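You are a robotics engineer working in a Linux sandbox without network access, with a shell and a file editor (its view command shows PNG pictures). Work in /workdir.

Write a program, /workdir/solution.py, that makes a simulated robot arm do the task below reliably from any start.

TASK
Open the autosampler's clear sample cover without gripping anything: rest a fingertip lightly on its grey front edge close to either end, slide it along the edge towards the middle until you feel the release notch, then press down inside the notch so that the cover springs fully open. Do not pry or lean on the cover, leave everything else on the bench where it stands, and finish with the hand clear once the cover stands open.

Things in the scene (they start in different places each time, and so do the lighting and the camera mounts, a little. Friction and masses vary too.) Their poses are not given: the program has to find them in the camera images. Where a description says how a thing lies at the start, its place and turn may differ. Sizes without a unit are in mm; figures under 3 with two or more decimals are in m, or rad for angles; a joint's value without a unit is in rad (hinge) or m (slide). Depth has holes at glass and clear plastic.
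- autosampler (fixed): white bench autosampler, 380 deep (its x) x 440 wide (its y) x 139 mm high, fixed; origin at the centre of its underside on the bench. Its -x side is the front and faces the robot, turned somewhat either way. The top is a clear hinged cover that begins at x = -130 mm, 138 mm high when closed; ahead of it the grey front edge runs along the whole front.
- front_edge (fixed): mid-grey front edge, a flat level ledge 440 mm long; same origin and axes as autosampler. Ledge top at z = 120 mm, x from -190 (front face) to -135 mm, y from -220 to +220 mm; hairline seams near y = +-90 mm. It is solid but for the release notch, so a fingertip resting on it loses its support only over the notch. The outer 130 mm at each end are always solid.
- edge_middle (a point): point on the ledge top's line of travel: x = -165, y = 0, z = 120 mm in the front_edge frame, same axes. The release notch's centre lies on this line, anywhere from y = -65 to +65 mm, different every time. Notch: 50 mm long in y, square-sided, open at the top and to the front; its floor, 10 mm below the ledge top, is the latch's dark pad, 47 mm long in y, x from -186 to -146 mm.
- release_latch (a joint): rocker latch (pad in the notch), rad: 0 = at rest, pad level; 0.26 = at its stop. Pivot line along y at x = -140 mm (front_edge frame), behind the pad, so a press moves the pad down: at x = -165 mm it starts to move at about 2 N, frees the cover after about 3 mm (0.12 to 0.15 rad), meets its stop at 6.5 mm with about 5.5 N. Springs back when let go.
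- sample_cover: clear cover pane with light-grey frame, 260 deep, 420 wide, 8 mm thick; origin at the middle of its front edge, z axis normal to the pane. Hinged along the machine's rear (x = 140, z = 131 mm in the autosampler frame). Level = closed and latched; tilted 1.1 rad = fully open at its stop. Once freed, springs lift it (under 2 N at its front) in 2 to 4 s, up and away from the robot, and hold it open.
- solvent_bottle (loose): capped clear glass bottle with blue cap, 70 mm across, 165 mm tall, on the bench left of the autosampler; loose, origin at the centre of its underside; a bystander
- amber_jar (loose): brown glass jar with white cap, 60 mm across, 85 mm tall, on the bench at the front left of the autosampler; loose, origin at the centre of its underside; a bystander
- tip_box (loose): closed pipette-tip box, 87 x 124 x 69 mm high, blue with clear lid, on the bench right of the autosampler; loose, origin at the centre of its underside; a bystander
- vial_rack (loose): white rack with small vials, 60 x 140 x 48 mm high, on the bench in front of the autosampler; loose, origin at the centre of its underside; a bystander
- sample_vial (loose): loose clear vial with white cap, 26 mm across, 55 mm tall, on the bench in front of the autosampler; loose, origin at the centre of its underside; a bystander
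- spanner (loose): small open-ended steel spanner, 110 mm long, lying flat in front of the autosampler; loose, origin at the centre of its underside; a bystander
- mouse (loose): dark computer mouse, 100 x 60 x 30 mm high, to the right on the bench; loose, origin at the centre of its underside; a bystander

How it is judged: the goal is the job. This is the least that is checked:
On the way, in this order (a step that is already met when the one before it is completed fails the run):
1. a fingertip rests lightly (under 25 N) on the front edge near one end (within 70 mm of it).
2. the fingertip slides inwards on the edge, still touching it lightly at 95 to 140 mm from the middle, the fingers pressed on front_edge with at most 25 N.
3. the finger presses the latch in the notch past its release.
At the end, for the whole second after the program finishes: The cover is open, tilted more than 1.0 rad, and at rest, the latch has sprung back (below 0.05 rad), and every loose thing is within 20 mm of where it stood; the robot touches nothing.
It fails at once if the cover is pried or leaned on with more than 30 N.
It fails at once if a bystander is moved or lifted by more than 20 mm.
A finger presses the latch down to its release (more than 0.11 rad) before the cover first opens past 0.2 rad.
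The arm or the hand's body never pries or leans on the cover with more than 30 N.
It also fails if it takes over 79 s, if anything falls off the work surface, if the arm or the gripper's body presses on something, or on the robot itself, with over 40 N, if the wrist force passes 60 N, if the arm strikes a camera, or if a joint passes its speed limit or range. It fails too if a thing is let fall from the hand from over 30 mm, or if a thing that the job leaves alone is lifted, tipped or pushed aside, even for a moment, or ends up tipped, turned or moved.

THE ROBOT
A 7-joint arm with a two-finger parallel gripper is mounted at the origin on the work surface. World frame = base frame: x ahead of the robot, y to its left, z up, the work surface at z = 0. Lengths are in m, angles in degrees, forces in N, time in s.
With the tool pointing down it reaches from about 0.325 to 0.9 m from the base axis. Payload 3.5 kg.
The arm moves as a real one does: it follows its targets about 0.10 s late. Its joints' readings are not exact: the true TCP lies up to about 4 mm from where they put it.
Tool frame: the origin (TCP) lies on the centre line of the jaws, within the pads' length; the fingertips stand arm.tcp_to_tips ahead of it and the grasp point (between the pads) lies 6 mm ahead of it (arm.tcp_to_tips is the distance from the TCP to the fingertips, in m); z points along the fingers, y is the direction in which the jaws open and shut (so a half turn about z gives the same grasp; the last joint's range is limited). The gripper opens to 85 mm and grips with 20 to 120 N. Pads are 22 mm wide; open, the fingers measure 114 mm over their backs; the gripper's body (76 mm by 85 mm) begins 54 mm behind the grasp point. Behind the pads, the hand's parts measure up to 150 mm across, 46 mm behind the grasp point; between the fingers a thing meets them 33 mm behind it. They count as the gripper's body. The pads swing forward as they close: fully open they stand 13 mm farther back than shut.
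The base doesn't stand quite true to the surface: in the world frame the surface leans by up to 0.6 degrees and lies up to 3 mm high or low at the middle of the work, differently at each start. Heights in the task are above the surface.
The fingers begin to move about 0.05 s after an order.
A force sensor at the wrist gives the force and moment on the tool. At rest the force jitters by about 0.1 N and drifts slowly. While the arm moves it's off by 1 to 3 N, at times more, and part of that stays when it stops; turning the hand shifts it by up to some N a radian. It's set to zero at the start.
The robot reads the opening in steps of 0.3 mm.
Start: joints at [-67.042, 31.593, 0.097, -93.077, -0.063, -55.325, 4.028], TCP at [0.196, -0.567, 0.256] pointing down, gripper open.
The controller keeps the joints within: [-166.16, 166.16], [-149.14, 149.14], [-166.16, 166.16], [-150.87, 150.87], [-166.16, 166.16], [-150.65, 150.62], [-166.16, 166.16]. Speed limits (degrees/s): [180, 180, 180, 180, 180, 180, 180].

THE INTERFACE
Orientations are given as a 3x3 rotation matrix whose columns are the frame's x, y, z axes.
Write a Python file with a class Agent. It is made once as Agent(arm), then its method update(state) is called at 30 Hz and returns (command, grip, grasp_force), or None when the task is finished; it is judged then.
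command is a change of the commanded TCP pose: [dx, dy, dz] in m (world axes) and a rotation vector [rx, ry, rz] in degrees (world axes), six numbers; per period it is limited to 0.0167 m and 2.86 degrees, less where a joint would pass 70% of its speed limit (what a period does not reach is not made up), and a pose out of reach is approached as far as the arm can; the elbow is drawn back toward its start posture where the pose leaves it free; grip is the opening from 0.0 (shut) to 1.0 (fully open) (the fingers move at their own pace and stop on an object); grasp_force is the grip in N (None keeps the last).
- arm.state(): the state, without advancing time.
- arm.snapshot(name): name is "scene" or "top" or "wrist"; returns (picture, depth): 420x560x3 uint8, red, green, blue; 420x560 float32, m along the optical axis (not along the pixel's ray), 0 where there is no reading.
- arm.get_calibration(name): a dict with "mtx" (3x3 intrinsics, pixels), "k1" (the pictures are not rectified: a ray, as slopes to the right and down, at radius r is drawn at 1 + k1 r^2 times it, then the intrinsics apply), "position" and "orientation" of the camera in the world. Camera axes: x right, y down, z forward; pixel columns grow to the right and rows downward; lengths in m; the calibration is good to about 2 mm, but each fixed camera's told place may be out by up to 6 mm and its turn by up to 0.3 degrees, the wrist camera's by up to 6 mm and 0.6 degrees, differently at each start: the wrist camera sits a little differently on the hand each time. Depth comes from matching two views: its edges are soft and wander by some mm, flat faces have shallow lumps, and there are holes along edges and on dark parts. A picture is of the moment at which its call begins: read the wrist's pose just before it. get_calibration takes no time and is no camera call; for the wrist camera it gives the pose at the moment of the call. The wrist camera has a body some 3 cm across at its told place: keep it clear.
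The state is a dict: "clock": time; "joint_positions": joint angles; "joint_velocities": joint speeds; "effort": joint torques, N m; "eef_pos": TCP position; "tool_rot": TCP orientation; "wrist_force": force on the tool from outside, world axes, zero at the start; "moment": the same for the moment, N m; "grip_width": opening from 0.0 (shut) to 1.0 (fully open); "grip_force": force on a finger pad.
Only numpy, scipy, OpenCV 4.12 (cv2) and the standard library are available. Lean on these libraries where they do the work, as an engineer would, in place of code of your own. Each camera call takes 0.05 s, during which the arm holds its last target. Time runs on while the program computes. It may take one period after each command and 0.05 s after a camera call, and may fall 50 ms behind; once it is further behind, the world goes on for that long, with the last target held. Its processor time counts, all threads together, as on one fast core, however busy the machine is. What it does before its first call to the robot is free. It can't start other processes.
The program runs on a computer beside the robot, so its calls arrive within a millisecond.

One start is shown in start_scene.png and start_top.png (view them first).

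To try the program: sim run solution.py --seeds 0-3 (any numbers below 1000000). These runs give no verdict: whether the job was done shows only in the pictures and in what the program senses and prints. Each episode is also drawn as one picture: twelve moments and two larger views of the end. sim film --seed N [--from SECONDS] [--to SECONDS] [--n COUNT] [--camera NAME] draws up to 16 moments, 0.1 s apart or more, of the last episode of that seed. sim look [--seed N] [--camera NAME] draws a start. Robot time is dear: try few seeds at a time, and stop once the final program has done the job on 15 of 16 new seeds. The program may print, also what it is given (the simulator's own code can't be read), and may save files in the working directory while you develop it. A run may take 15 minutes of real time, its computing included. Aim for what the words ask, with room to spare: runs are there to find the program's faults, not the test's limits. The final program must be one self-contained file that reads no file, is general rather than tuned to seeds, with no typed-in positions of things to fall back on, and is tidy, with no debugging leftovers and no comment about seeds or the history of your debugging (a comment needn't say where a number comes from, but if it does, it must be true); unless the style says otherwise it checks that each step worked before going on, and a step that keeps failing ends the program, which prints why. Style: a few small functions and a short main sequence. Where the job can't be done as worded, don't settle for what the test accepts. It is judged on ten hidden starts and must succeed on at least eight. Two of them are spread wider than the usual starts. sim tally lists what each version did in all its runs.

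View /workdir/start_scene.png

View /workdir/start_top.png

```bash
cd /workdir; ls -la; sim --help; sim run --help; sim look --help; sim film --help; nproc
```

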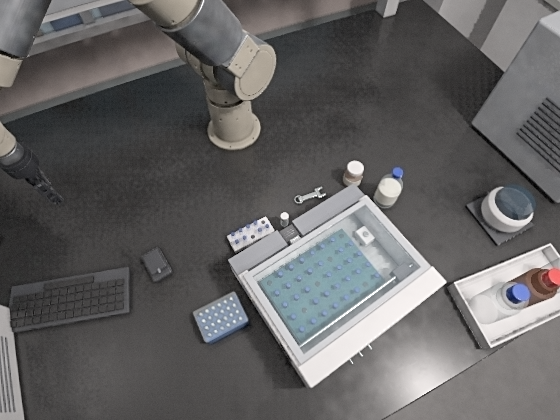

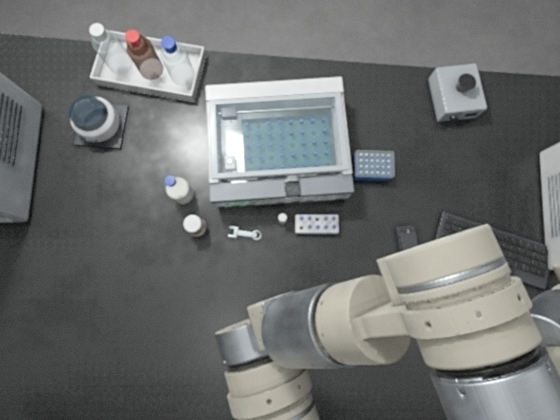

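```text
total 644
drwxr-xr-x  3 agent agent   4096 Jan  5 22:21 .
drwxr-xr-x 23 root  root    4096 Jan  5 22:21 ..
drwxr-xr-x  2 agent agent   4096 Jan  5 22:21 pics
-rw-r--r--  1 agent agent 336122 Jan  1  1970 start_scene.png
-rw-r--r--  1 agent agent 307049 Jan  1  1970 start_top.png
usage: sim [-h] {run,look,film,tally} ...

positional arguments:
  {run,look,film,tally}

options:
  -h, --help            show this help message and exit
usage: sim run [-h] [--seeds SEEDS] [--film] program

positional arguments:
  program

options:
  -h, --help     show this help message and exit
  --seeds SEEDS
  --film
usage: sim look [-h] [--seed SEED] [--camera CAMERA]

options:
  -h, --help       show this help message and exit
  --seed SEED
  --camera CAMERA
usage: sim film [-h] [--seed SEED] [--from START] [--to STOP] [--n N]
                [--camera CAMERA]

options:
  -h, --help       show this help message and exit
  --seed SEED
  --from START
  --to STOP
  --n N
  --camera CAMERA
4
```

```bash
cd /workdir; mkdir -p data; cat > cap.py <<'E'
import numpy as np, pickle, time, os
class Agent:
    def __init__(s, arm): s.arm=arm
    def update(s, st):
        d={'state':st,'tips':s.arm.tcp_to_tips}
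        for n in ('scene','top','wrist'):
            c=s.arm.get_calibration(n); d[n]=(*s.arm.snapshot(n),c)
        h=int(abs(d['top'][2]['position'][0])*1e7)%100000
        pickle.dump(d,open(f'data/c{h}.pkl','wb'))
        print(h, s.arm.tcp_to_tips, st, [d[n][2] for n in ('scene','top','wrist')])
        return None
E
sim run cap.py --seeds 0-5; ls data pics
```

```text
seed 0: ran (1.45 s)
  peaks (forces smoothed over 0.04 s; joint_speed as a share of its limit): {'wrist_N': 0.33, 'joint_speed': 0.0}
  printed:
    91914 0.025 {'clock': 0.0, 'joint_positions': array([-6.70457289e+01,  3.20931155e+01,  1.82557803e-01, -9.33924753e+01,
            2.38782389e-03, -5.53242703e+01,  4.02814088e+00]), 'joint_velocities': array([-0.25545575, -0.1929875 , -0.21162354,  0.08580352,  0.00892129,
            0.17796684,  0.03205363]), 'effort': array([-5.09821559e-01, -6.58209582e+01, -5.64280113e+00,  1.71052689e+01,
           -1.20812687e+00, -8.35812068e-02,  1.12766799e-02]), 'eef_pos': array([ 0.19561272, -0.56335637,  0.24918158]), 'tool_rot': array([[ 3.27190042e-01, -9.44950268e-01, -3.95816011e-03],
           [-9.44851587e-01, -3.27213158e-01,  1.36758289e-02],
           [-1.42181403e-02, -7.34721191e-04, -9.99898647e-01]]), 'wrist_force': array([0., 0., 0.]), 'moment': array([-0.00153683, -0.00099408, -0.00231163]), 'grip_force': 0.0, 'grip_width': 0.9983957845433256} [{'mtx': array([[344.83306807,   0.        , 282.47698776],
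           [  0.        , 344.83306807, 211.66074888],
           [  0.        ,   0.        ,   1.        ]]), 'k1': -0.05871156994233584, 'position': array([ 0.87412379, -0.19687685,  1.00866394]), 'orientation': array([[ 0.44035868,  0.80347007, -0.40064958],
           [ 0.8977883 , -0.39020363,  0.20424814],
           [ 0.00777235, -0.44964094, -0.89317558]])}, {'mtx': array([[377.82053337,   0.        , 277.02035214],
           [  0.        , 377.82053337, 205.69186664],
           [  0.        ,   0.        ,   1.        ]]), 'k1': 0.019701954476576748, 'position': array([ 0.22919142, -0.00661341,  1.21847047]), 'orientation': array([[-0.02459002, -0.97540741,  0.21903359],
           [-0.99966705,  0.02570525,  0.00224283],
           [-0.00781799, -0.21890551, -0.97571474]])}, {'mtx': array([[290.4037563 ,   0.        , 280.42885012],
           [  0.        , 290.4037563 , 204.71915094],
           [  0.        ,   0.        ,   1.        ]]), 'k1': -0.062330799071779956, 'position': array([ 0.20597434, -0.64308656,  0.36655437]), 'orientation': array([[-9.45078278e-01, -3.09873374e-01, -1.03949706e-01],
           [-3.26842848e-01,  8.95132165e-01,  3.03170185e-01],
           [-8.95642838e-04,  3.20494774e-01, -9.47249860e-01]])}]
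seed 1: ran (1.45 s)
  peaks (forces smoothed over 0.04 s; joint_speed as a share of its limit): {'wrist_N': 0.33, 'joint_speed': 0.0}
  printed:
    8458 0.025 {'clock': 0.0, 'joint_positions': array([-6.70544642e+01,  3.20945873e+01,  1.78668878e-01, -9.33920242e+01,
           -8.28063781e-05, -5.53189845e+01,  4.02787727e+00]), 'joint_velocities': array([-0.20960359, -0.13110295,  0.04755993,  0.19155299,  0.04211559,
            0.11949619,  0.06940131]), 'effort': array([ 2.50031367e-01, -6.59645280e+01, -5.42938693e+00,  1.70833490e+01,
           -1.15925790e+00, -6.53586133e-02,  1.10274942e-02]), 'eef_pos': array([ 0.19549112, -0.56342662,  0.24917626]), 'tool_rot': array([[ 3.27018979e-01, -9.45009340e-01, -3.99185024e-03],
           [-9.44911994e-01, -3.27042658e-01,  1.35802552e-02],
           [-1.41389734e-02, -6.69054044e-04, -9.99899816e-01]]), 'wrist_force': array([0., 0., 0.]), 'moment': array([ 0.00228114, -0.00521915,  0.00154414]), 'grip_force': 0.0, 'grip_width': 0.9983957845433256} [{'mtx': array([[344.83306807,   0.        , 282.47698776],
           [  0.        , 344.83306807, 211.66074888],
           [  0.        ,   0.        ,   1.        ]]), 'k1': -0.05871156994233584, 'position': array([ 0.8851644 , -0.21439988,  0.96697115]), 'orientation': array([[ 4.87000375e-01,  7.66649149e-01, -4.18425283e-01],
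           [ 8.73401733e-01, -4.27594823e-01,  2.33092427e-01],
           [-2.16373764e-04, -4.78969467e-01, -8.77831535e-01]])}, {'mtx': array([[377.82053337,   0.        , 277.02035214],
           [  0.        , 377.82053337, 205.69186664],
           [  0.        ,   0.        ,   1.        ]]), 'k1': 0.019701954476576748, 'position': array([0.22084586, 0.01110152, 1.23952227]), 'orientation': array([[-0.0394401 , -0.97520348,  0.21776741],
           [-0.99919187,  0.04018163, -0.00102388],
           [-0.00775176, -0.21763181, -0.97600016]])}, {'mtx': array([[290.4037563 ,   0.        , 280.42885012],
           [  0.        , 290.4037563 , 204.71915094],
           [  0.        ,   0.        ,   1.        ]]), 'k1': -0.062330799071779956, 'position': array([ 0.20585685, -0.6431444 ,  0.36655699]), 'orientation': array([[-9.45129726e-01, -3.09725166e-01, -1.03923637e-01],
           [-3.26694189e-01,  8.95212935e-01,  3.03091913e-01],
           [-8.41408989e-04,  3.20412425e-01, -9.47277768e-01]])}]
seed 2: ran (1.45 s)
  peaks (forces smoothed over 0.04 s; joint_speed as a share of its limit): {'wrist_N': 0.17, 'joint_speed': 0.0}
  printed:
    96650 0.025 {'clock': 0.0, 'joint_positions': array([-6.70407564e+01,  3.15941641e+01,  1.87257497e-01, -9.33954476e+01,
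            4.96366695e-03, -5.53257703e+01,  4.02795408e+00]), 'joint_velocities': array([-0.04286711,  0.05785517,  0.0057381 , -0.11317359,  0.07175098,
            0.04340661,  0.00133542]), 'effort': array([-6.87727907e-01, -6.91501985e+01, -5.73716133e+00,  1.71784251e+01,
           -1.22428129e+00, -5.72386010e-02, -1.92500480e-03]), 'eef_pos': array([ 0.19601659, -0.56403127,  0.25434127]), 'tool_rot': array([[ 3.27350688e-01, -9.44902776e-01, -5.20078073e-04],
           [-9.44886246e-01, -3.27348132e-01,  5.76044062e-03],
           [-5.61330292e-03, -1.39426958e-03, -9.99983273e-01]]), 'wrist_force': array([0., 0., 0.]), 'moment': array([ 0.0005745 ,  0.00299719, -0.00163238]), 'grip_force': 0.0, 'grip_width': 0.9983957845433256} [{'mtx': array([[344.83306807,   0.        , 282.47698776],
           [  0.        , 344.83306807, 211.66074888],
           [  0.        ,   0.        ,   1.        ]]), 'k1': -0.05871156994233584, 'position': array([ 0.89090756, -0.19059457,  0.99081446]), 'orientation': array([[ 0.42235749,  0.80929928, -0.40822644],
           [ 0.90642494, -0.37849983,  0.18743452],
           [-0.00282302, -0.449191  , -0.89343129]])}, {'mtx': array([[377.82053337,   0.        , 277.02035214],
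           [  0.        , 377.82053337, 205.69186664],
           [  0.        ,   0.        ,   1.        ]]), 'k1': 0.019701954476576748, 'position': array([0.21966505, 0.01826674, 1.24346716]), 'orientation': array([[-0.10125939, -0.96948802,  0.22324764],
           [-0.9948506 ,  0.0996543 , -0.01847419],
           [-0.00433708, -0.22396873, -0.97458668]])}, {'mtx': array([[290.4037563 ,   0.        , 280.42885012],
           [  0.        , 290.4037563 , 204.71915094],
           [  0.        ,   0.        ,   1.        ]]), 'k1': -0.062330799071779956, 'position': array([ 0.20585943, -0.64289407,  0.37250129]), 'orientation': array([[-0.94507788, -0.31095128, -0.10068316],
           [-0.32684183,  0.89770912,  0.29545348],
           [-0.00148745,  0.31213402, -0.95003692]])}]
seed 3: ran (1.45 s)
  peaks (forces smoothed over 0.04 s; joint_speed as a share of its limit): {'wrist_N': 0.16, 'joint_speed': 0.0}
  printed:
    36200 0.025 {'clock': 0.0, 'joint_positions': array([-6.70378625e+01,  3.15941439e+01,  1.90361265e-01, -9.33933760e+01,
            6.29982431e-03, -5.53198497e+01,  4.02800108e+00]), 'joint_velocities': array([-0.11717962,  0.08332186, -0.11204158, -0.12559969, -0.0212599 ,
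           -0.03942791, -0.01233831]), 'effort': array([-9.45351695e-01, -6.95926821e+01, -5.92692346e+00,  1.70588421e+01,
           -1.23958566e+00, -5.16527171e-02,  1.35630447e-02]), 'eef_pos': array([ 0.19610107, -0.56406081,  0.25434719]), 'tool_rot': array([[ 3.27428911e-01, -9.44875722e-01, -4.21953427e-04],
           [-9.44859942e-01, -3.27425966e-01,  5.65038812e-03],
           [-5.47707307e-03, -1.45141354e-03, -9.99983947e-01]]), 'wrist_force': array([0., 0., 0.]), 'moment': array([-0.0015182 , -0.00211057, -0.00322743]), 'grip_force': 0.0, 'grip_width': 0.9983957845433256} [{'mtx': array([[344.83306807,   0.        , 282.47698776],
           [  0.        , 344.83306807, 211.66074888],
           [  0.        ,   0.        ,   1.        ]]), 'k1': -0.05871156994233584, 'position': array([ 0.88260321, -0.20340689,  0.99539469]), 'orientation': array([[ 0.44049531,  0.80485553, -0.39770775],
           [ 0.89774881, -0.39327718,  0.19844427],
           [ 0.00330959, -0.44445543, -0.89579485]])}, {'mtx': array([[377.82053337,   0.        , 277.02035214],
           [  0.        , 377.82053337, 205.69186664],
           [  0.        ,   0.        ,   1.        ]]), 'k1': 0.019701954476576748, 'position': array([0.22362007, 0.00732681, 1.23833578]), 'orientation': array([[ 0.02306661, -0.97903663,  0.20237391],
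           [-0.99969798, -0.02087162,  0.01297381],
           [-0.00847797, -0.20261206, -0.97922238]])}, {'mtx': array([[290.4037563 ,   0.        , 280.42885012],
           [  0.        , 290.4037563 , 204.71915094],
           [  0.        ,   0.        ,   1.        ]]), 'k1': -0.062330799071779956, 'position': array([ 0.2059475 , -0.64290122,  0.37251954]), 'orientation': array([[-0.94505093, -0.31105398, -0.10061892],
           [-0.32691953,  0.89771937,  0.29533632],
           [-0.00153799,  0.31200216, -0.95008015]])}]
seed 4: ran (1.45 s)
  peaks (forces smoothed over 0.04 s; joint_speed as a share of its limit): {'wrist_N': 0.17, 'joint_speed': 0.0}
  printed:
    4278 0.025 {'clock': 0.0, 'joint_positions': array([-6.70504999e+01,  3.15943710e+01,  1.84012468e-01, -9.30807667e+01,
            3.56968090e-03, -5.53256311e+01,  4.02770220e+00]), 'joint_velocities': array([-0.18761419, -0.05599755, -0.13606088,  0.07037296,  0.02934591,
           -0.03804161, -0.00783298]), 'effort': array([ 3.89689114e-01, -6.95782405e+01, -5.54163173e+00,  1.89770071e+01,
           -1.20503386e+00, -4.26499877e-02, -4.84932429e-03]), 'eef_pos': array([ 0.19703804, -0.56678692,  0.25610806]), 'tool_rot': array([[ 3.27158944e-01, -9.44967987e-01,  1.59036015e-03],
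           [-9.44969316e-01, -3.27158242e-01,  6.90637350e-04],
           [-1.32330758e-04, -1.72878972e-03, -9.99998497e-01]]), 'wrist_force': array([0., 0., 0.]), 'moment': array([ 0.00599469, -0.00430563,  0.00643761]), 'grip_force': 0.0, 'grip_width': 0.9983957845433256} [{'mtx': array([[344.83306807,   0.        , 282.47698776],
           [  0.        , 344.83306807, 211.66074888],
           [  0.        ,   0.        ,   1.        ]]), 'k1': -0.05871156994233584, 'position': array([ 0.89499276, -0.17379663,  0.99514803]), 'orientation': array([[ 0.43355464,  0.78836863, -0.43646911],
           [ 0.90104719, -0.38572752,  0.19831348],
           [-0.01201402, -0.479259  , -0.87759129]])}, {'mtx': array([[377.82053337,   0.        , 277.02035214],
           [  0.        , 377.82053337, 205.69186664],
           [  0.        ,   0.        ,   1.        ]]), 'k1': 0.019701954476576748, 'position': array([2.20427815e-01, 2.84903013e-04, 1.24310336e+00]), 'orientation': array([[ 0.08496243, -0.97116172,  0.22276962],
           [-0.99637912, -0.08352228,  0.01589601],
           [ 0.00316863, -0.22331356, -0.97474151]])}, {'mtx': array([[290.4037563 ,   0.        , 280.42885012],
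           [  0.        , 290.4037563 , 204.71915094],
           [  0.        ,   0.        ,   1.        ]]), 'k1': -0.062330799071779956, 'position': array([ 0.20664609, -0.64503907,  0.37469476]), 'orientation': array([[-0.94513801, -0.31143329, -0.09860757],
           [-0.32666617,  0.89934381,  0.2906371 ],
           [-0.00183196,  0.30690393, -0.95173874]])}]
seed 5: ran (1.45 s)
  peaks (forces smoothed over 0.04 s; joint_speed as a share of its limit): {'wrist_N': 0.16, 'joint_speed': 0.0}
  printed:
    25824 0.025 {'clock': 0.0, 'joint_positions': array([-6.70412344e+01,  3.15940197e+01,  1.86438941e-01, -9.33963406e+01,
            5.03259840e-03, -5.53268432e+01,  4.02765675e+00]), 'joint_velocities': array([-0.19266493, -0.1243326 , -0.03681658, -0.04988049,  0.02033323,
           -0.08867098, -0.08529659]), 'effort': array([-3.67654685e-01, -6.90144369e+01, -5.67784404e+00,  1.71969308e+01,
           -1.23032306e+00, -5.11615592e-02,  1.61763058e-02]), 'eef_pos': array([ 0.19599862, -0.56402118,  0.25433893]), 'tool_rot': array([[ 3.27335510e-01, -9.44908024e-01, -5.38430003e-04],
           [-9.44891318e-01, -3.27333020e-01,  5.78715776e-03],
           [-5.64457772e-03, -1.38558440e-03, -9.99983109e-01]]), 'wrist_force': array([0., 0., 0.]), 'moment': array([-0.00050662,  0.00135606,  0.00217378]), 'grip_force': 0.0, 'grip_width': 0.9983957845433256} [{'mtx': array([[344.83306807,   0.        , 282.47698776],
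           [  0.        , 344.83306807, 211.66074888],
           [  0.        ,   0.        ,   1.        ]]), 'k1': -0.05871156994233584, 'position': array([ 0.88056814, -0.21271655,  0.9917553 ]), 'orientation': array([[ 0.45244884,  0.79857213, -0.39695414],
           [ 0.89167736, -0.39801766,  0.21562335],
           [ 0.01419604, -0.45151356, -0.89215132]])}, {'mtx': array([[377.82053337,   0.        , 277.02035214],
           [  0.        , 377.82053337, 205.69186664],
           [  0.        ,   0.        ,   1.        ]]), 'k1': 0.019701954476576748, 'position': array([0.22258242, 0.01112457, 1.22653006]), 'orientation': array([[-0.10266562, -0.97131337,  0.21449968],
           [-0.99464719,  0.1027783 , -0.010658  ],
           [-0.01169365, -0.21444571, -0.97666591]])}, {'mtx': array([[290.4037563 ,   0.        , 280.42885012],
           [  0.        , 290.4037563 , 204.71915094],
           [  0.        ,   0.        ,   1.        ]]), 'k1': -0.062330799071779956, 'position': array([ 0.20584903, -0.64288907,  0.37249983]), 'orientation': array([[-0.94508274, -0.31093274, -0.10069479],
           [-0.32682782,  0.89770794,  0.29547256],
           [-0.00147758,  0.31215587, -0.95002975]])}]
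6 run
data:
c25824.pkl
c36200.pkl
c4278.pkl
c8458.pkl
c91914.pkl
c96650.pkl

pics:
```

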